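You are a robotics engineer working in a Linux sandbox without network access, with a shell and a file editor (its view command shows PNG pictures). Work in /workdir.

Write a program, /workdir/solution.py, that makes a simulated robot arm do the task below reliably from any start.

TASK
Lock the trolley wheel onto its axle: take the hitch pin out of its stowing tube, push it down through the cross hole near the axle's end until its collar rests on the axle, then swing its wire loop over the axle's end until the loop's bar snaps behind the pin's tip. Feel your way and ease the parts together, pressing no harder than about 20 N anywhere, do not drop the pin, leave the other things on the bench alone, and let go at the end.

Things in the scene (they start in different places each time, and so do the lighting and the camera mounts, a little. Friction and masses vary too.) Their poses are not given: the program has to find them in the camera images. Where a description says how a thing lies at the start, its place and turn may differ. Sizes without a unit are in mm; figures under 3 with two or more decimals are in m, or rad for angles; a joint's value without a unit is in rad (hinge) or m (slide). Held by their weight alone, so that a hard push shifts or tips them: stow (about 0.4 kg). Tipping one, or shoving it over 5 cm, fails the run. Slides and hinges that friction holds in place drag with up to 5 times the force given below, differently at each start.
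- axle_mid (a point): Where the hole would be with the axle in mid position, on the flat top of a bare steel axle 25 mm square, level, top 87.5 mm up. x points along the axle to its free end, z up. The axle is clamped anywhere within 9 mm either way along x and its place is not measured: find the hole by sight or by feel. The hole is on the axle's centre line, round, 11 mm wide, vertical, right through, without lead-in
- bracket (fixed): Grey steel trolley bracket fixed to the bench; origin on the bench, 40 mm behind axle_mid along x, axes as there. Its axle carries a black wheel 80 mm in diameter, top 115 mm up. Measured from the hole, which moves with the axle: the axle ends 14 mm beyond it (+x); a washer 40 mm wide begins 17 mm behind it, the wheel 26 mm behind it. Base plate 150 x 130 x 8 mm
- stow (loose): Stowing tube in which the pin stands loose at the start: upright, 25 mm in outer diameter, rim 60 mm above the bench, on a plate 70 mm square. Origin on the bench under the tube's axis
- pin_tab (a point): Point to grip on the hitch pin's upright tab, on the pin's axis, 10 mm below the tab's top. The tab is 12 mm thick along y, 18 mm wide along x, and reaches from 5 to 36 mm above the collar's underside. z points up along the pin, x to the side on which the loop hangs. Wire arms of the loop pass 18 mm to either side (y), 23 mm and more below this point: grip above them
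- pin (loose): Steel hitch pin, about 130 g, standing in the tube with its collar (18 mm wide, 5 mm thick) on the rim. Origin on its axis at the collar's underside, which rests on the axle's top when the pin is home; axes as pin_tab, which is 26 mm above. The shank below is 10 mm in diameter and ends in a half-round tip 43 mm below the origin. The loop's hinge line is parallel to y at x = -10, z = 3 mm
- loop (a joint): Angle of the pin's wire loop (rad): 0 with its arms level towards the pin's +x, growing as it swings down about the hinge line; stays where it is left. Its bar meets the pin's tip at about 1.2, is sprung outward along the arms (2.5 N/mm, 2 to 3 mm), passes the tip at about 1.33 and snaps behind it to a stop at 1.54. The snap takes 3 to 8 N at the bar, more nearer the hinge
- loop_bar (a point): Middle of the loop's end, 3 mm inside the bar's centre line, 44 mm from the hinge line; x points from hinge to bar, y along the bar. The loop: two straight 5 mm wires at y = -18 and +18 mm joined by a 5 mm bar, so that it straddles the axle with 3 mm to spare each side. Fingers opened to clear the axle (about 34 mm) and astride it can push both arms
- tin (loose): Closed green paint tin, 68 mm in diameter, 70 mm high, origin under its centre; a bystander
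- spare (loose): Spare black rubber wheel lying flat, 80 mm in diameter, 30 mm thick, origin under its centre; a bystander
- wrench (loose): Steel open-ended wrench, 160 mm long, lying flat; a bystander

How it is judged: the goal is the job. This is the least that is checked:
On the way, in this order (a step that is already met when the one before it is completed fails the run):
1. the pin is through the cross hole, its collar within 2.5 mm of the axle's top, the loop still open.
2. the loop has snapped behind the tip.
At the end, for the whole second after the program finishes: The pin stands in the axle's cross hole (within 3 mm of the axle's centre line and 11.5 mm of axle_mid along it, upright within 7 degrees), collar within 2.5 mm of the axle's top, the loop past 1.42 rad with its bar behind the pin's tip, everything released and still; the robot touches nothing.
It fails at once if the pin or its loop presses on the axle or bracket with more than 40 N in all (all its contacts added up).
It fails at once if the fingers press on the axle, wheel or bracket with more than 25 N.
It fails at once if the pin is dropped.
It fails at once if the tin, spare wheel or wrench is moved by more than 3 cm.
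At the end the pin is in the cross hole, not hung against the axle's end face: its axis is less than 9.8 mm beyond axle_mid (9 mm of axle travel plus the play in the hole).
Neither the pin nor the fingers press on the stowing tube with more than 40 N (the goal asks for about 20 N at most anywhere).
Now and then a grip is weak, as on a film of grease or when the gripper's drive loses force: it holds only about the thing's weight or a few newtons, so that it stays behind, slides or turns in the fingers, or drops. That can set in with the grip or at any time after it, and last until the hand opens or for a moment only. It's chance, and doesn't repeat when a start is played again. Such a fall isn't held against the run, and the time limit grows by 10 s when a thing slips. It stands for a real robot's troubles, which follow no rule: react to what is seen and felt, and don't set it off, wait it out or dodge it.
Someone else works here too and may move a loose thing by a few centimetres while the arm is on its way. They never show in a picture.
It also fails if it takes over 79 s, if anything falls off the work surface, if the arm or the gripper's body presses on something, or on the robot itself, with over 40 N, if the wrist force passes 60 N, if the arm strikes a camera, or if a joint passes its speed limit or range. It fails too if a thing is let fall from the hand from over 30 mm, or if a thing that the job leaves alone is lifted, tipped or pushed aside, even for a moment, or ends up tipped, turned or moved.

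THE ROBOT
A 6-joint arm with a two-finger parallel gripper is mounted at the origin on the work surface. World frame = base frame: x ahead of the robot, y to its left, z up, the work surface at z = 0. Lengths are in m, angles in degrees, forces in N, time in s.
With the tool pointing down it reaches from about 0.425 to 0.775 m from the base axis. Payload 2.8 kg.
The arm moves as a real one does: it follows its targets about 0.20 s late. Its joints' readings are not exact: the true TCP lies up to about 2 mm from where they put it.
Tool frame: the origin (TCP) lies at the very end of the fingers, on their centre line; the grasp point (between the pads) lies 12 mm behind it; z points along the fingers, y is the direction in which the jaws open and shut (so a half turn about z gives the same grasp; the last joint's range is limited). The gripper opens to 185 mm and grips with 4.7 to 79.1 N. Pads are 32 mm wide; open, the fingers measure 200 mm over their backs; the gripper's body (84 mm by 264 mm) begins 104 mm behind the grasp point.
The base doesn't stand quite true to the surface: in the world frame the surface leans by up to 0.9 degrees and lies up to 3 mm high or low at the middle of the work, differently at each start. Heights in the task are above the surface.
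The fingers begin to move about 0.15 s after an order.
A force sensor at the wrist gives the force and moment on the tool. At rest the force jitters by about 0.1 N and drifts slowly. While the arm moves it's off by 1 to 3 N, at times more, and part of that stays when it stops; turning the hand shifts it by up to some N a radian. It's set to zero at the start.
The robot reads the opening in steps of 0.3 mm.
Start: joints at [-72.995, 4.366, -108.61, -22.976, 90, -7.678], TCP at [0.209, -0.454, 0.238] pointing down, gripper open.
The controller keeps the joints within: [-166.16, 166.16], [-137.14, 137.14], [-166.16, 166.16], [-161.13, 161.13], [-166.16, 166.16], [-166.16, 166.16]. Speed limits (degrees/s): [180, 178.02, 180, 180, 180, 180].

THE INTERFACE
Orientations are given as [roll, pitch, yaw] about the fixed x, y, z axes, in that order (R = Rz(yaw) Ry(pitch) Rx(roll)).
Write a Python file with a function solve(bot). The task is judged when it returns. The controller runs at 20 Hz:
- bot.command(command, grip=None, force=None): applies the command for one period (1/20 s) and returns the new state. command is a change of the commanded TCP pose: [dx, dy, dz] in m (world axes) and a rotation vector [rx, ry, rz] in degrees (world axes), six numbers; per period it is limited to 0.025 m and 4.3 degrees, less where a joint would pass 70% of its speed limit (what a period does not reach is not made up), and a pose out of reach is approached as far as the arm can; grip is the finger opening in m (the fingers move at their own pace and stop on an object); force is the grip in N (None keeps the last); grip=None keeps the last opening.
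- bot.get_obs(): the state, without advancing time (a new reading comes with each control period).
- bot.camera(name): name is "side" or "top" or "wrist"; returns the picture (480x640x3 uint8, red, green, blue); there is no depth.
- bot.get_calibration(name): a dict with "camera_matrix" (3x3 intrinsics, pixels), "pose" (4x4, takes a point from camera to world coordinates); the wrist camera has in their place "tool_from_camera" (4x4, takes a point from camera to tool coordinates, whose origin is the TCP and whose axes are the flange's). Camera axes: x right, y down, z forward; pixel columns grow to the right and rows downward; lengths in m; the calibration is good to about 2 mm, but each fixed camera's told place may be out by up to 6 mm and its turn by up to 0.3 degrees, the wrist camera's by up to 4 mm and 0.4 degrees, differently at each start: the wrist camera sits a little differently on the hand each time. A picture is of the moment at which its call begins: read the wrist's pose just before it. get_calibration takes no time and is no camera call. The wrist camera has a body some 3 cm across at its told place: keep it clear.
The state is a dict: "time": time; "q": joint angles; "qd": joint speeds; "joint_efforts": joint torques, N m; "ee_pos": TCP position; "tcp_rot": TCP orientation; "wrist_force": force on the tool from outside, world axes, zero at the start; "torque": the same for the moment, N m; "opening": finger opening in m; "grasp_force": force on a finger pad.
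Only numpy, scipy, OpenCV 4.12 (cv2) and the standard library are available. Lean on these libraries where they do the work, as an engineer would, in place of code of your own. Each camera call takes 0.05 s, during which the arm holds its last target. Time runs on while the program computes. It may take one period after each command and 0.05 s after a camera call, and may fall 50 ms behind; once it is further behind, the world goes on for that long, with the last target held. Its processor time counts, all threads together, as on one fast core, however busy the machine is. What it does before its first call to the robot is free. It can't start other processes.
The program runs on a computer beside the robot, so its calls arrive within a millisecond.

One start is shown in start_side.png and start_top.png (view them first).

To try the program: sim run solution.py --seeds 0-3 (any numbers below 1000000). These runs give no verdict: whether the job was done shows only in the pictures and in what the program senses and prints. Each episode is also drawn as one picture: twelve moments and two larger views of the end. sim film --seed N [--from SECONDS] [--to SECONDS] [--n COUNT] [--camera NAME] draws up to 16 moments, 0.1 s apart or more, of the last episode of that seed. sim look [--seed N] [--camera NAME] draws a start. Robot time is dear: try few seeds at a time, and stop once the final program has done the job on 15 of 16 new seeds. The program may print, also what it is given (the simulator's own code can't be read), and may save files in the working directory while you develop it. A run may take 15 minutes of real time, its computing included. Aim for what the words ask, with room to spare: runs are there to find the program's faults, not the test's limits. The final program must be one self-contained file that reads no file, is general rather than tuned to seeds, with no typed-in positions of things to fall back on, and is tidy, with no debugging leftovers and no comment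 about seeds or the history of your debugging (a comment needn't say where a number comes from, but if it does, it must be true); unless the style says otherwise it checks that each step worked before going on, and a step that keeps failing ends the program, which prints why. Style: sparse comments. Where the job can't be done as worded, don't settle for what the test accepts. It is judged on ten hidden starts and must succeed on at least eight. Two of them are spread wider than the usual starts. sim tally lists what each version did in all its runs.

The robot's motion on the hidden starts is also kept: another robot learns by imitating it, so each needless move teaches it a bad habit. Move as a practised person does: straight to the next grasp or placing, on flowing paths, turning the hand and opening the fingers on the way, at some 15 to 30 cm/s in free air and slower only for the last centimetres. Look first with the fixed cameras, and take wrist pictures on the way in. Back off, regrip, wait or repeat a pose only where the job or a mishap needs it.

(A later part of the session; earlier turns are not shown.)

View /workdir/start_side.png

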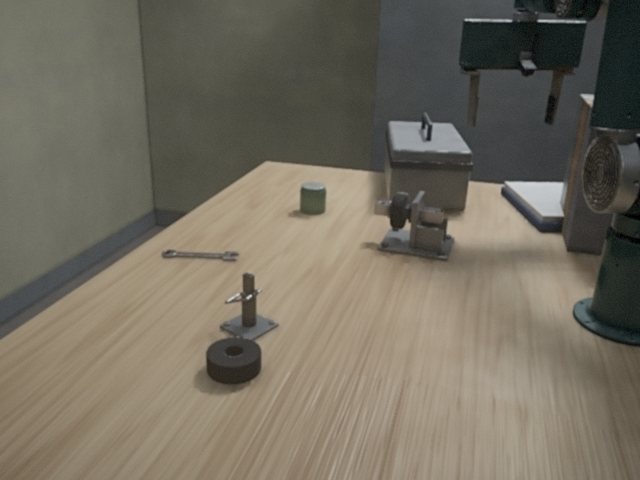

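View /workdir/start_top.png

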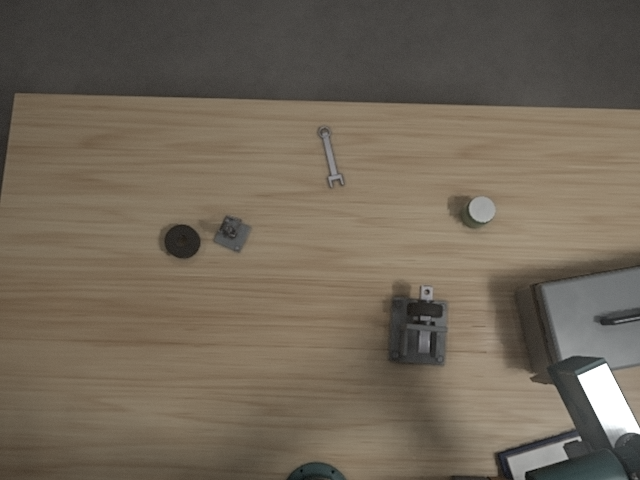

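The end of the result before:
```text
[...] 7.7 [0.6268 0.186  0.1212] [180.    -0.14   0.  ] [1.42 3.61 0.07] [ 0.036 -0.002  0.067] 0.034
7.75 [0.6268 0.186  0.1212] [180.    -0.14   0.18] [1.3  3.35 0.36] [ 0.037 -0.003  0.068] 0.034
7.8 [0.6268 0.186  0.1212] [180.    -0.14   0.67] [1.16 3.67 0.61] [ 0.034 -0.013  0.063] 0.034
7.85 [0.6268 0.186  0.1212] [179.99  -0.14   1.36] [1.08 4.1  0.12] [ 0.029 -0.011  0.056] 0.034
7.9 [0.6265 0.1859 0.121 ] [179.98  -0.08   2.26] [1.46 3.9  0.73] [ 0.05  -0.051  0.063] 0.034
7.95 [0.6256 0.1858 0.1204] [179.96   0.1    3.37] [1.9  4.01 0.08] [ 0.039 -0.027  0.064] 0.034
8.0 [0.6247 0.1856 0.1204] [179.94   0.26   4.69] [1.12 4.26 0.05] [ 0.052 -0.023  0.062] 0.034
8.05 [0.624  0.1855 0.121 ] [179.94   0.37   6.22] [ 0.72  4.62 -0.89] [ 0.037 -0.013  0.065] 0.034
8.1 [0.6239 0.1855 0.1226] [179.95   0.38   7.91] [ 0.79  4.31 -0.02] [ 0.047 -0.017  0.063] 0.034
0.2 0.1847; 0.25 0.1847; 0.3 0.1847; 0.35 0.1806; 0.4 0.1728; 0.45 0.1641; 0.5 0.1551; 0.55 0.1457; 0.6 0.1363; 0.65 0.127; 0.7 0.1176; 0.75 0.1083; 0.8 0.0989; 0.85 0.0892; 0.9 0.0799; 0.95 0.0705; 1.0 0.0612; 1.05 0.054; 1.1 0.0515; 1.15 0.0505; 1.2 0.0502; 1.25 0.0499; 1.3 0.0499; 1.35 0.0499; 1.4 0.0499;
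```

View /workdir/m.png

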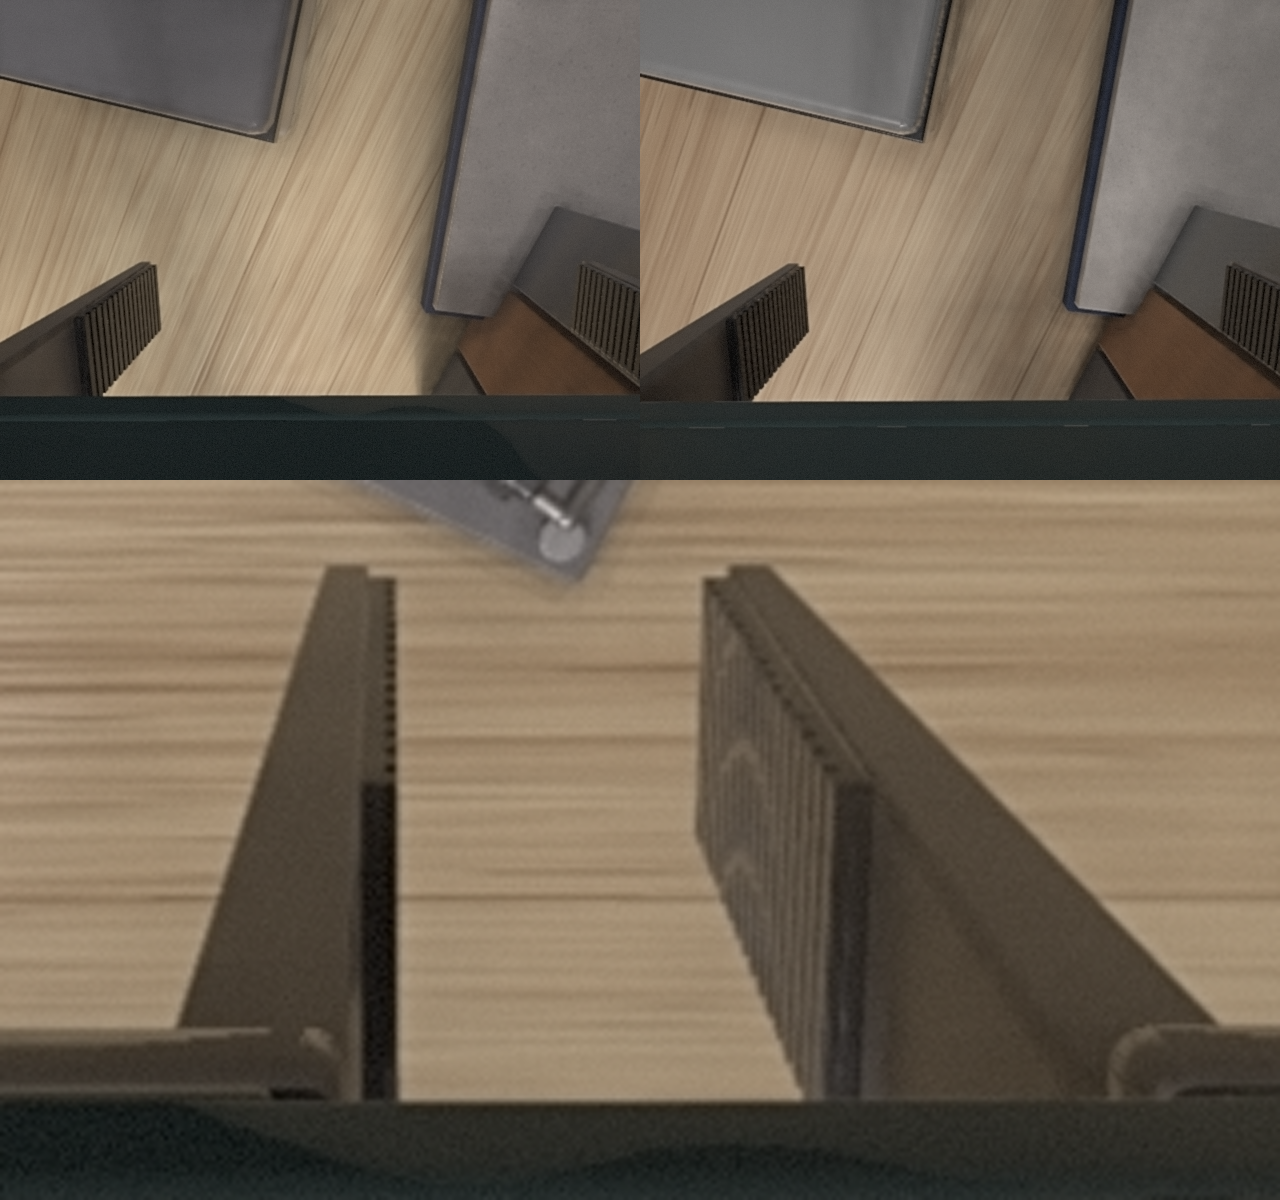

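```bash
cd /workdir; cat > lib0.py <<'E'
import cv2,numpy as np,pickle
from scipy.spatial.transform import Rotation as Rot
np.set_printoptions(precision=2,suppress=True,linewidth=200)
def mmT(T):
    T=np.array(T,float);T[:3,3]*=1000;return T
def tool(o):
    T=np.eye(4);T[:3,:3]=Rot.from_euler('xyz',o['tcp_rot'],degrees=True).as_matrix();T[:3,3]=np.array(o['ee_pos'])*1000;return T
def bp(K,T,uv,ax,val):
    d=T[:3,:3]@np.linalg.solve(K,[*uv,1]);return T[:3,3]+d*(val-T[ax,3])/d[ax]
def tri(K,Ts,uvs):
    A=np.zeros((3,3));b=np.zeros(3)
    for T,uv in zip(Ts,uvs):
        d=T[:3,:3]@np.linalg.solve(K,[*uv,1]);d/=np.linalg.norm(d);M=np.eye(3)-np.outer(d,d);A+=M;b+=M@T[:3,3]
    return np.linalg.solve(A,b)
E
python3 -c "
from lib0 import *
D=pickle.load(open('d/s1_0.pkl','rb'))
K=D['wrist_cal']['camera_matrix'];C=mmT(D['wrist_cal']['tool_from_camera'])
f=lambda x,y:(230+(x+.5)/4-.5,240+(y-480+.5)/4-.5)
for p in [(327,566),(366,566),(396,578),(703,578),(729,566),(768,566),(695,835)]: print(p,bp(K,C,f(*p),2,0))
for p in [(178,1025),(1215,1020),(398,783),(835,783),(874,783)]: print(p,bp(K,C,f(*p),0,15))
print(bp(K,C,f(800,1090),0,-16), bp(K,C,f(600,1102),2,-116))
for p in [(156,266),(160,330),(580,264),(576,326)]: print(p,bp(K,C,p,2,0))
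I=[s[1][...,::-1] for s in D['S']]
def c(i,u,v,r=160): return cv2.resize(I[i][v-r:v+r,u-r:u+r],(960,960),interpolation=cv2.INTER_CUBIC)
cv2.imwrite('m.png',np.hstack([c(1,220,170),c(3,370,200)]))
Ks=D['side_cal']['camera_matrix'];Ts=mmT(D['side_cal']['pose']);Kt=D['top_cal']['camera_matrix'];Tt=mmT(D['top_cal']['pose'])
print('toolbox',bp(Ks,Ts,(390,197),2,0),bp(Ks,Ts,(464,198),2,0),bp(Ks,Ts,(388,145),1,-400),bp(Ks,Ts,(427,110),1,-480), bp(Ks,Ts,(352,198),1,-85))
"
```

View /workdir/m.png

```text
(327, 566) [ 12.85 -27.14   0.  ]
(366, 566) [ 12.84 -22.82   0.  ]
(396, 578) [ 11.47 -19.5    0.  ]
(703, 578) [11.44 14.52  0.  ]
(729, 566) [12.81 17.35  0.  ]
(768, 566) [12.81 21.67  0.  ]
(695, 835) [-18.77  14.55   0.  ]
(178, 1025) [  15.    -31.49 -111.8 ]
(1215, 1020) [  15.     25.31 -111.3 ]
(398, 783) [ 15.   -19.41 -74.21]
(835, 783) [ 15.    12.63 -74.28]
(874, 783) [ 15.    15.49 -74.29]
[-16.    13.71 -62.61] [  12.73   -8.84 -116.  ]
(156, 266) [ 10.68 -96.12   0.  ]
(160, 330) [-19.47 -96.49   0.  ]
(580, 264) [11.43 91.89  0.  ]
(576, 326) [-17.68  93.1    0.  ]
toolbox [ 478.67 -476.22    0.  ] [ 287.72 -518.94    0.  ] [ 478.57 -400.    160.13] [ 396.72 -480.    235.5 ] [499.1  -85.   123.78]
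```

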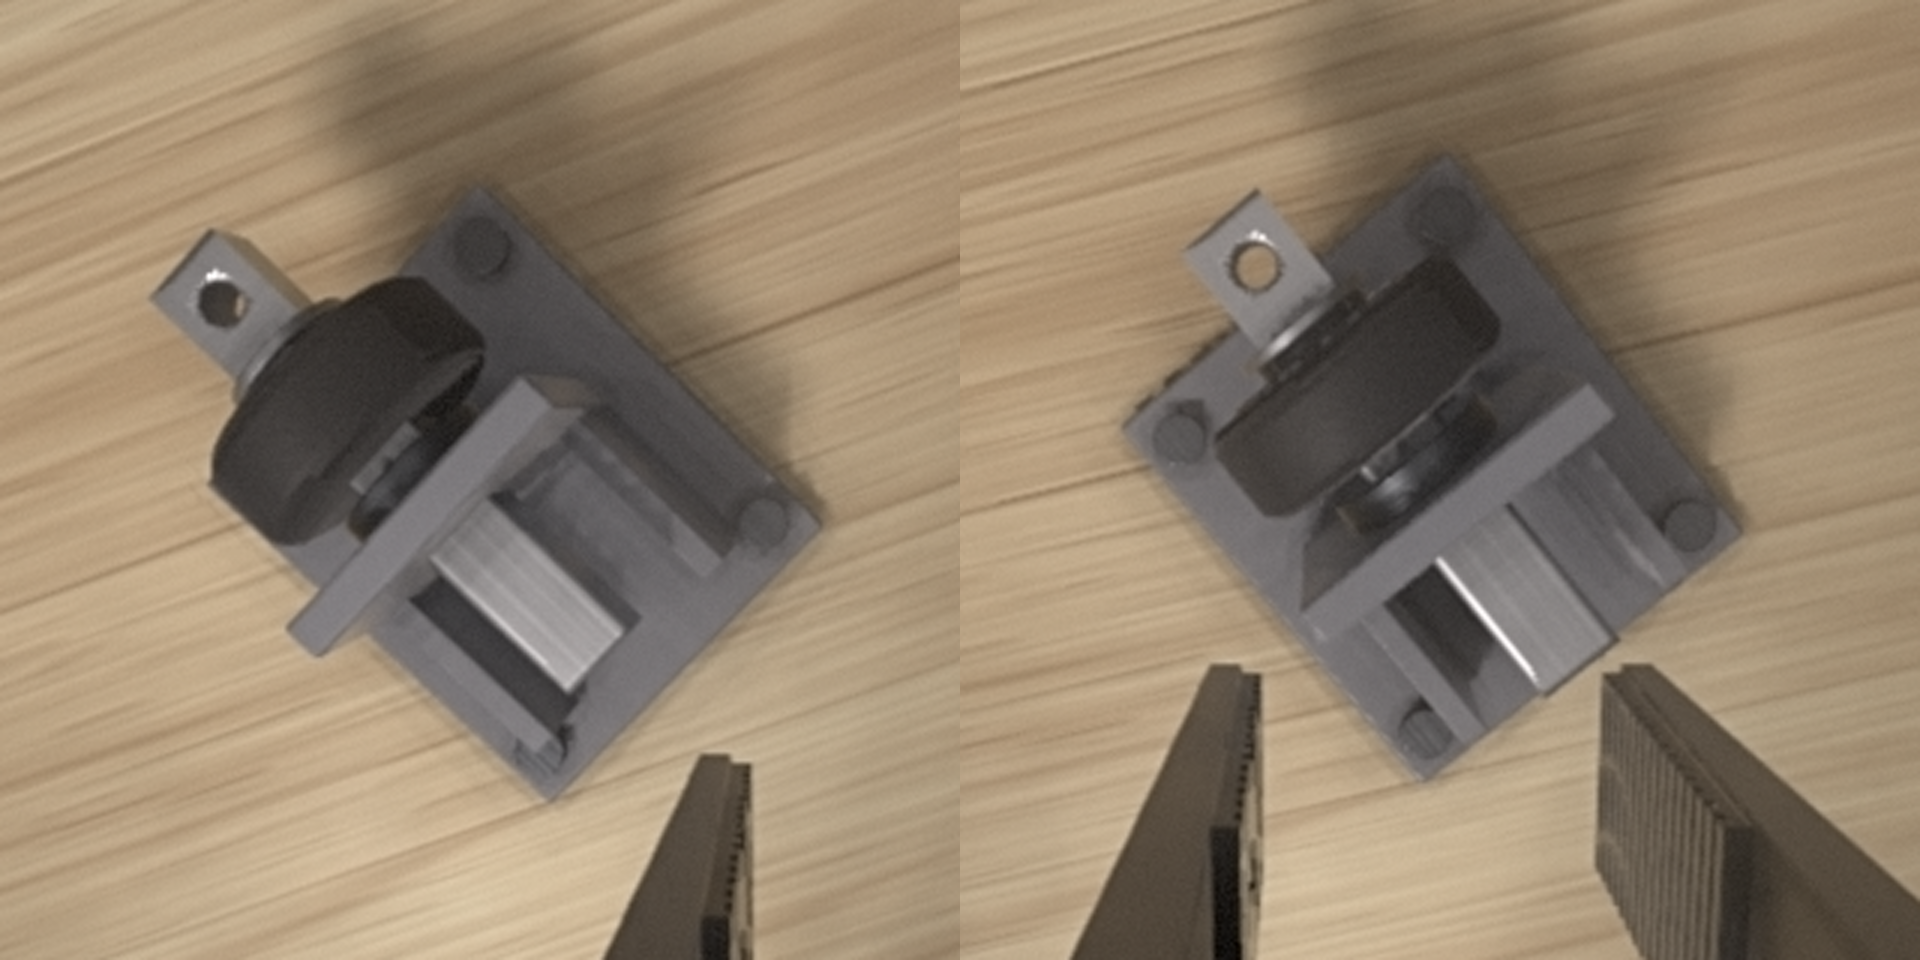

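```bash
cd /workdir; python3 -c "
from lib0 import *
D=pickle.load(open('d/s1_0.pkl','rb'))
K=D['wrist_cal']['camera_matrix'];C=mmT(D['wrist_cal']['tool_from_camera'])
C[:3,3]+=[3.4,2.4,0]
T=[tool(D['S'][i][0])@C for i in (1,3)]
a=lambda x,y:(60+(x+.5)/3-.5,10+(y+.5)/3-.5)
b=lambda x,y:(210+(x-960+.5)/3-.5,40+(y+.5)/3-.5)
N=dict(pFR=((481,183),(1446,150)),pBR=((820,522),(1742,530)),pBL=((550,801),(1424,781)),hole=((222,303),(1256,264)),aR=((213,229),(1256,190)),aL=((151,297),(1184,254)),uFR=((522,377),(1591,383)),uBR=((552,405),(1614,414)),uFL=((286,628),(1301,608)),tailL=((567,691),(1541,692)),tailR=((623,630),(1616,636)))
P={k:tri(K,T,[a(*v[0]),b(*v[1])]) for k,v in N.items()}
x=P['pFR']-P['pBR'];x[2]=0;x/=np.linalg.norm(x);y=np.cross([0,0,1],x)
for k,p in P.items(): d=p-P['hole'];print(k,p,round(d@x,1),round(d@y,1))
for im in (D['S'][10][1],):
  g=im.astype(float).sum(2)
  for u in (5,40,80,330,360,380,400): 
    c=np.abs(np.diff(g[385:410,u:u+8].mean(1)));i=c.argmax();print(u,385+i+(c[i+1]-c[i-1])/(c[i-1]+c[i]+c[i+1]))
"
```

```text
pFR [ 587.65 -125.14    1.87] -7.1 -64.2
pBR [ 454.2  -189.38    8.9 ] -155.2 -64.2
pBL [397.64 -74.48  10.31] -156.3 63.9
hole [566.19 -64.26  87.79] 0.0 0.0
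aR [583.9  -68.71  85.51] 14.0 -11.7
aL [573.13 -47.74  88.67] 13.4 11.9
uFR [ 520.68 -135.    114.86] -71.7 -44.0
uBR [ 512.1  -139.13  113.16] -81.2 -44.0
uFL [483.61 -55.71 113.3 ] -70.7 43.5
tailL [ 440.92 -110.55   86.3 ] -132.9 12.6
tailR [ 452.34 -132.02   91.25] -132.0 -11.7
5 395.6471785922048
40 395.61662606577346
80 395.36192675684595
330 394.40320485058464
360 394.4015151515151
380 394.4070160608622
400 394.33930131004365
```

```bash
cd /workdir; cat > vis.py <<'E'
import cv2
import numpy as np
from scipy.spatial.transform import Rotation

cv2.setNumThreads(1)

# Lengths are in mm and angles in rad, except at the robot's interface.
AXLE_TOP = 87.5
RIM = 60.0
TIP = 43.0
HINGE = np.array([-10.0, 0.0, 3.0])
LOOP_LENGTH = 47.0
WIRE = 2.5
PLATE_TOP = 5.0
PLATE_BEHIND_HOLE = 80.0


def pose(p=(0, 0, 0), yaw=0.0, pitch=0.0, roll=0.0):
    T = np.eye(4)
    T[:3, :3] = cv2.Rodrigues(np.array([0.0, 0.0, yaw]))[0] @ cv2.Rodrigues(np.array([roll, pitch, 0.0]))[0]
    T[:3, 3] = p
    return T


def apply(T, points):
    return np.asarray(points) @ T[:3, :3].T + T[:3, 3]


def in_mm(T):
    T = np.array(T, float)
    T[:3, 3] *= 1000
    return T


def wrap(angle):
    return (angle + np.pi) % (2 * np.pi) - np.pi


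def heading(T):
    return np.arctan2(T[1, 0], T[0, 0])


# ---------------------------------------------------------------- edge models
# A model is an array of segments: start (3), end (3), signed radius (for a wire's outline).

def line(a, b, pieces=1, radius=0.0):
    p = np.linspace(a, b, pieces + 1)
    radii = (radius, -radius) if radius else (0.0,)
    return np.vstack([np.c_[p[:-1], p[1:], np.full(pieces, r)] for r in radii])


def outline(corners, pieces):
    return np.vstack([line(a, b, pieces) for a, b in zip(corners, np.roll(corners, -1, 0))])


def rectangle(x0, x1, half_width, z):
    return np.array([[x0, -half_width, z], [x1, -half_width, z], [x1, half_width, z], [x0, half_width, z]])


def circle(radius, n):
    a = np.arange(n) * 2 * np.pi / n
    return np.c_[radius * np.cos(a), radius * np.sin(a), np.zeros(n)]


def placed(T, segments):
    return np.c_[apply(T, segments[:, :3]), apply(T, segments[:, 3:6]), segments[:, 6]]


TAB_EDGES = np.vstack([outline(rectangle(-8.5, 8.5, 5.5, 36), 2)]
                      + [line((-10, 9 * s, 3), (-10, 16 * s, 3), 1, WIRE) for s in (-1, 1)])
LOOP_EDGES = np.vstack([line((4, y, 0), (44, y, 0), 4, WIRE) for y in (-18, 18)]
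                       + [line((LOOP_LENGTH, -15, 0), (LOOP_LENGTH, 15, 0), 4, WIRE)])
STOW_EDGES = outline(rectangle(-35, 35, 35, PLATE_TOP - RIM), 4)
AXLE_EDGES = np.vstack([outline(circle(5.6, 12), 1), line((14, -11, 0), (14, 11, 0), 4)]
                       + [line((-15, y, 0), (12, y, 0), 5) for y in (-12.5, 12.5)])


def pin_edges(T, loop):
    return placed(T, np.vstack([TAB_EDGES, placed(pose(HINGE, pitch=loop), LOOP_EDGES)]))


def finger_edges(opening):
    edges = []
    for s in (-1, 1):
        y = s * opening / 2
        edges += [line((16, y + 3.3 * s, 0), (16, y + 7 * s, 0))] * 3
        edges += [line((14, y, 0), (-14, y, 0), 4),
                  line((16, y + 7.5 * s, -2), (16, y + 10.6 * s, -90), 4)]
    return np.vstack(edges)


class View:
    def __init__(self, image, K, camera, tool=None, opening=None):
        self.image, self.K, self.camera, self.tool, self.opening = image, K, camera, tool, opening
        self.log = cv2.LUT(image, np.log(np.arange(256, dtype=np.float32) + 25))
        self.free = np.ones(image.shape[:2], np.uint8)
        if tool is not None:
            for s in (-1, 1):
                y = opening / 2
                finger = [(x, s * (y + t), z) for x in (-17, 17) for t, z in ((-1, 0), (8.5, 0), (-1, -112), (13, -112))]
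                cv2.fillConvexPoly(self.free, cv2.convexHull(self.project(apply(tool, finger)).astype(np.int32)), 0)
            self.free[int(self.project(apply(tool, (24, 0, -112)))[1]):] = 0

    def project(self, points):
        p = (points - self.camera[:3, 3]) @ self.camera[:3, :3] @ self.K.T
        return p[..., :2] / p[..., 2:]

    def pixels(self, segments):
        a, b = segments[:, :3], segments[:, 3:6]
        side = np.cross(b - a, a - self.camera[:3, 3])
        side *= segments[:, 6:] / np.linalg.norm(side, axis=1, keepdims=True)
        return self.project(a + side), self.project(b + side)

    def profiles(self, segments, reach, masked=True):
        """Edge strength across each segment, every STEP pixels out to +-reach; also the normals."""
        a, b = self.pixels(segments)
        normal = (b - a)[:, ::-1] * (1, -1) / np.linalg.norm(b - a, axis=1, keepdims=True)
        along = a[:, None] + (b - a)[:, None] * np.linspace(0.08, 0.92, 6)[:, None]
        across = np.arange(-reach - 2 * STEP, reach + 2.5 * STEP, STEP)
        uv = (along[:, :, None] + normal[:, None, None] * across[:, None]).astype(np.float32).reshape(-1, len(across), 2)
        strip = cv2.remap(self.log, uv, None, cv2.INTER_LINEAR, borderMode=cv2.BORDER_REPLICATE)
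        strip = strip.reshape(len(a), 6, -1, 3).mean(1)
        slope = (strip[:, 4:] + strip[:, 3:-1] - strip[:, 1:-3] - strip[:, :-4]) / (6 * STEP)
        strength = np.log1p(np.hypot(slope.mean(2), 2 * (slope[..., 0] - slope[..., 2])) / 0.02)
        free = cv2.remap(self.free if masked else np.ones_like(self.free), uv, None, cv2.INTER_NEAREST)
        seen = free.reshape(len(a), 6, -1)[:, :, 2:-2].all(1)
        level = (strength * seen).sum(1, keepdims=True) / np.maximum(seen.sum(1, keepdims=True), 1)
        return (strength - level) * seen, normal

    def greyness(self, centre, half, z, cell):
        """Bird's-eye map at height z: +1 grey steel, -1 wood, 0 hidden, black or green."""
        g = np.arange(-half, half + cell / 2, cell)
        x, y = np.meshgrid(centre[0] + g, centre[1] + g, indexing="ij")
        uv = self.project(np.dstack([x, y, np.full_like(x, z)])).astype(np.float32)
        red, green, blue = cv2.split(cv2.remap(self.log, uv, None, cv2.INTER_LINEAR))
        seen = cv2.remap(self.free, uv, None, cv2.INTER_NEAREST) > 0
        warm = red - blue
        wood = max(np.percentile(warm[seen], 70), 0.15) if seen.any() else 1.0
        grey = np.clip(2 - 4.5 * warm / wood, -1, 1) * seen
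        grey[green - np.maximum(red, blue) > 0.04] = -1
        return grey.astype(np.float32), green


STEP = 0.5


def fit(terms, start, spread, reach, prior=None):
    """Parameters that best lay each (view, model) on its picture's edges, and the mean edge strength there."""
    start, spread = np.array(start, float), np.array(spread, float)
    strength, jacobian = [], []
    for view, model, *masked in terms:
        segments = model(start)
        s, normal = view.profiles(segments, reach, *masked)
        middle = sum(view.pixels(segments))
        shifts = [sum(view.pixels(model(start + 0.01 * d))) - middle for d in np.diag(spread)]
        strength.append(s)
        jacobian.append(50 * (np.array(shifts) * normal).sum(2))
    strength, jacobian = np.vstack(strength), np.hstack(jacobian) / STEP
    seen = strength.any(1)
    if seen.sum() < 8:
        return start, 0.0
    fine = 4
    strength = np.pad(strength[seen], ((0, 0), (1, 1)))
    n = strength.shape[1] * fine
    strength = cv2.resize(strength.astype(np.float32), (n, len(strength)), interpolation=cv2.INTER_CUBIC)
    jacobian, rows = jacobian[:, seen] * fine, np.arange(len(strength)) * n
    offset = 0 if prior is None else (start - prior) / spread
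    rng = np.random.default_rng(0)
    mean, root = np.zeros(len(start)), np.eye(len(start))
    for count in (1500, 600, 400, 300, 300, 200, 200, 200):
        trial = mean + rng.standard_normal((count, len(start))) @ root.T
        if count < 1500:
            trial[:len(elite)] = elite
        total = strength.take(rows + np.clip(trial @ jacobian + n / 2, 0, n - 1).astype(int)).sum(1)
        best = np.argsort(0.5 * ((trial + offset) ** 2).sum(1) - total)[:25]
        elite = trial[best]
        mean = elite[:8].mean(0)
        root = np.linalg.cholesky(np.cov(elite.T) + 1e-6 * np.eye(len(start)))
    return start + mean * spread, total[best[0]] / len(strength)


def match_shape(grey, cell, boxes, yaws, margin=9.0):
    """Best place (cells from the map's middle) and yaw of a grey shape made of boxes, with wood around it."""
    half = int((max(np.hypot(max(-x0, x1), w) for x0, x1, w in boxes) + margin) / cell)
    x, y = np.mgrid[-half:half + 1, -half:half + 1].astype(np.float32) * cell
    best = (-2.0, None, None)
    for yaw in yaws:
        u, v = x * np.cos(yaw) + y * np.sin(yaw), y * np.cos(yaw) - x * np.sin(yaw)
        outside = np.min([np.maximum(np.maximum(x0 - u, u - x1), abs(v) - w) for x0, x1, w in boxes], 0)
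        inner, ring = (outside < 0) * np.where(outside > -margin, 1, 0.3), (outside > 0) & (outside < margin)
        kernel = (inner / inner.sum() - ring / ring.sum()).astype(np.float32) / 2
        score = cv2.filter2D(grey, -1, kernel, borderType=cv2.BORDER_CONSTANT)
        _, top, _, (j, i) = cv2.minMaxLoc(score)
        if top > best[0]:
            best = (top, (np.array([i, j]) - (len(grey) - 1) / 2) * cell, yaw)
    return best


def mount(told, p):
    return pose(p[:3]) @ told @ pose(yaw=p[3])


def find_pin_yaw(view, centre, yaws):
    wires = np.vstack([line((-6, y, 3), (34, y, 3), 2, WIRE) for y in (-18, 18)]
                      + [line((36, -15, 1), (36, 15, 1), 1, WIRE), line((-10, -16, 3), (-10, 16, 3), 1, WIRE)])
    c, s = np.cos(yaws)[:, None], np.sin(yaws)[:, None]
    segments = np.tile(wires, (len(yaws), 1, 1))
    for k in (0, 3):
        x, y = wires[:, k], wires[:, k + 1]
        segments[..., k:k + 3] = np.dstack([c * x - s * y, s * x + c * y, segments[..., k + 2]]) + centre
    strength = view.profiles(segments.reshape(-1, 7), 6)[0].reshape(len(yaws), len(wires), -1)[..., 6:-6]
    score = sum(strength[:, i].sum(1).max(1) for i in (slice(0, 8), slice(8, 10), slice(10, 12)))
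    return yaws[score.argmax()], score
E
cat > t1.py <<'E'
from lib0 import tool,pickle
from vis import *
import time,sys
np.set_printoptions(precision=2,suppress=True,linewidth=200)
def draw(v,seg,r=70,z=4):
    a,b=v.pixels(seg);c=((a+b)/2).mean(0).astype(int)
    M=np.array([[z,0,-z*(c[0]-r)],[0,z,-z*(c[1]-r)]],float)
    im=cv2.warpAffine(v.image[...,::-1].copy(),M,(2*r*z,2*r*z),flags=cv2.INTER_CUBIC)
    for p,q in zip(a,b):
        p,q=p+(q-p)*.2,q+(p-q)*.2
        cv2.line(im,tuple((16*(M@[*p,1])).astype(int)),tuple((16*(M@[*q,1])).astype(int)),(0,255,0),1,cv2.LINE_AA,4)
    return im
def sheet(I,n=4,f='m.png'):
    I=I+[I[0]*0]*(-len(I)%n);cv2.imwrite(f,np.vstack([np.hstack(I[i:i+n]) for i in range(0,len(I),n)]))
if __name__=='__main__':
  D=pickle.load(open('d/s1_0.pkl','rb'))
  K=D['wrist_cal']['camera_matrix'];C=in_mm(D['wrist_cal']['tool_from_camera'])
  O=[]
  S=[(D['obs'],D['wrist'])]+D['S']
  def fm(w): return lambda p: placed(C@np.linalg.inv(mount(C,p)),finger_edges(w))
  for i in (0,1,5,9,11,12,13):
    o,im=S[i];v=View(im,K,C);t=time.time()
    p,q=fit([(v,fm(o['opening']*1e3),False)],[0]*4,[2.5,2.5,2.5,.004],14);print(i,p,q,time.time()-t)
    O.append(draw(v,fm(o['opening']*1e3)(p),140,2))
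  p,q=fit([(View(S[i][1],K,C),fm(S[i][0]['opening']*1e3),False) for i in (0,1,5)],[0]*4,[2.5,2.5,2.5,.004],14);print(p,q)
  C2=mount(C,p)
  V=[View(im,K,tool(o)@C2,tool(o),o['opening']*1e3) for o,im in D['S']]
  for i in range(4,11):
    v=V[i];t=time.time();c=np.array([620,180])
    g,_=v.greyness(c,110,5,2);s,d,yaw=match_shape(g,2,[(-35,35,35)],np.radians(np.arange(0,90,6)))
    t1=time.time()
    p,q=fit([(v,lambda p:placed(pose(p[:3],p[3]),STOW_EDGES))],[*(c+d),60,yaw],[2,2,2,.05],7)
    y,sc=find_pin_yaw(v,p[:3],np.radians(np.arange(-180,180,3)));t2=time.time()
    m=lambda p:pin_edges(pose(p[:3],p[3]),p[4])
    p2,q2=fit([(v,m)],[*p[:3],y,.1],[1,1,2,.04,.15],6)
    print(i,s,c+d,p,q,np.degrees(y),sc.max(),np.sort(sc[abs(wrap(np.radians(np.arange(-180,180,3))-y))>.25])[-1],p2,q2,t1-t,t2-t1,time.time()-t2)
    O.append(draw(v,np.vstack([m(p2),placed(pose(p[:3],p[3]),STOW_EDGES)])))
  for i in (0,2,3,4,5,11,12,13,14):
    m=lambda p:placed(pose(p[:3],p[3]),AXLE_EDGES)
    p,q=fit([(V[i],m)],[563,-62,87.5,.44],[4,4,2,.02],14);p,q=fit([(V[i],m)],p,[1,1,2,.02],4);print(i,p,q)
    O.append(draw(V[i],m(p),35,8))
  sheet(O)
E
python3 t1.py
```

View /workdir/m.png

```text
0 [ 2.41  2.45  3.96 -0.  ] 1.3054482 0.023816347122192383
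1 [2.32 2.8  2.75 0.  ] 1.5297055 0.015460729598999023
5 [2.21 2.79 2.69 0.  ] 1.2565197 0.01508331298828125
9 [2.5  2.76 2.18 0.  ] 1.3900638 0.014815330505371094
11 [2.24 2.73 0.89 0.  ] 1.3539983 0.01444244384765625
12 [ 2.16  3.03  2.1  -0.  ] 0.8492995 0.01448512077331543
13 [ 1.96  2.7   1.16 -0.  ] 1.0760424 0.013407468795776367
[2.22 2.77 3.97 0.  ] 1.261839
4 0.7934277057647705 [634. 180.] [634.63 179.98  59.78   1.11] 0.6233025 -36.0 5.698885178565979 3.7567989218235014 [634.87 178.65  58.24  -0.62   0.31] 0.42730457 0.04289507865905762 0.048969268798828125 0.010535240173339844
5 0.8512084484100342 [634. 180.] [634.47 179.5   59.67   1.13] 0.6867571 -42.0 5.494055325984954 3.3009560036659242 [634.8  179.51  59.86  -0.71   0.19] 0.4468242 0.04037761688232422 0.028577327728271484 0.009084701538085938
6 0.8428639769554138 [636. 180.] [635.12 180.09  59.34   1.13] 0.6752279 -36.0 5.426636776924133 3.5694058048725124 [634.99 180.58  57.91  -0.61   0.18] 0.43677017 0.03769564628601074 0.03603672981262207 0.010508537292480469
7 0.8161408305168152 [636. 180.] [635.53 180.48  59.12   1.13] 0.683869 -36.0 4.951460976600647 3.3311984705924984 [635.3  180.95  58.06  -0.6    0.18] 0.45509174 0.04079031944274902 0.028206586837768555 0.008885622024536133
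8 0.7785123586654663 [636. 180.] [634.24 180.49  58.76   1.13] 0.5972969 -29.999999999999996 3.5987777543067923 3.2573729612196196 [635.23 180.63  56.26  -0.58   0.19] 0.36768138 0.04031825065612793 0.03160667419433594 0.009181737899780273
9 0.7972990274429321 [636. 180.] [635.2  180.03  59.38   1.13] 0.57046974 -29.999999999999996 4.915769395828248 2.9382561638951303 [634.51 180.72  58.24  -0.54   0.34] 0.41144577 0.04077959060668945 0.03116631507873535 0.008955001831054688
10 0.8268555998802185 [636. 180.] [635.88 180.31  59.2    1.13] 0.6581099 -33.0 4.3969421339035035 3.067140429615974 [635.38 180.91  57.43  -0.6    0.19] 0.4735538 0.0406193733215332 0.03125286102294922 0.008996963500976562
0 [564.12 -64.83  87.39   0.44] 0.7884765
2 [564.49 -64.77  87.71   0.44] 0.67545426
3 [565.26 -64.38  87.53   0.44] 0.6281448
4 [565.75 -63.2   88.2    0.45] 0.8333111
5 [566.   -62.84  87.28   0.44] 0.95133746
11 [564.99 -64.8   88.75   0.45] 0.70346546
12 [565.08 -64.75  88.81   0.45] 0.70986927
13 [566.2  -64.86  87.63   0.45] 0.8205249
14 [564.59 -63.68  87.93   0.45] 0.608549
```

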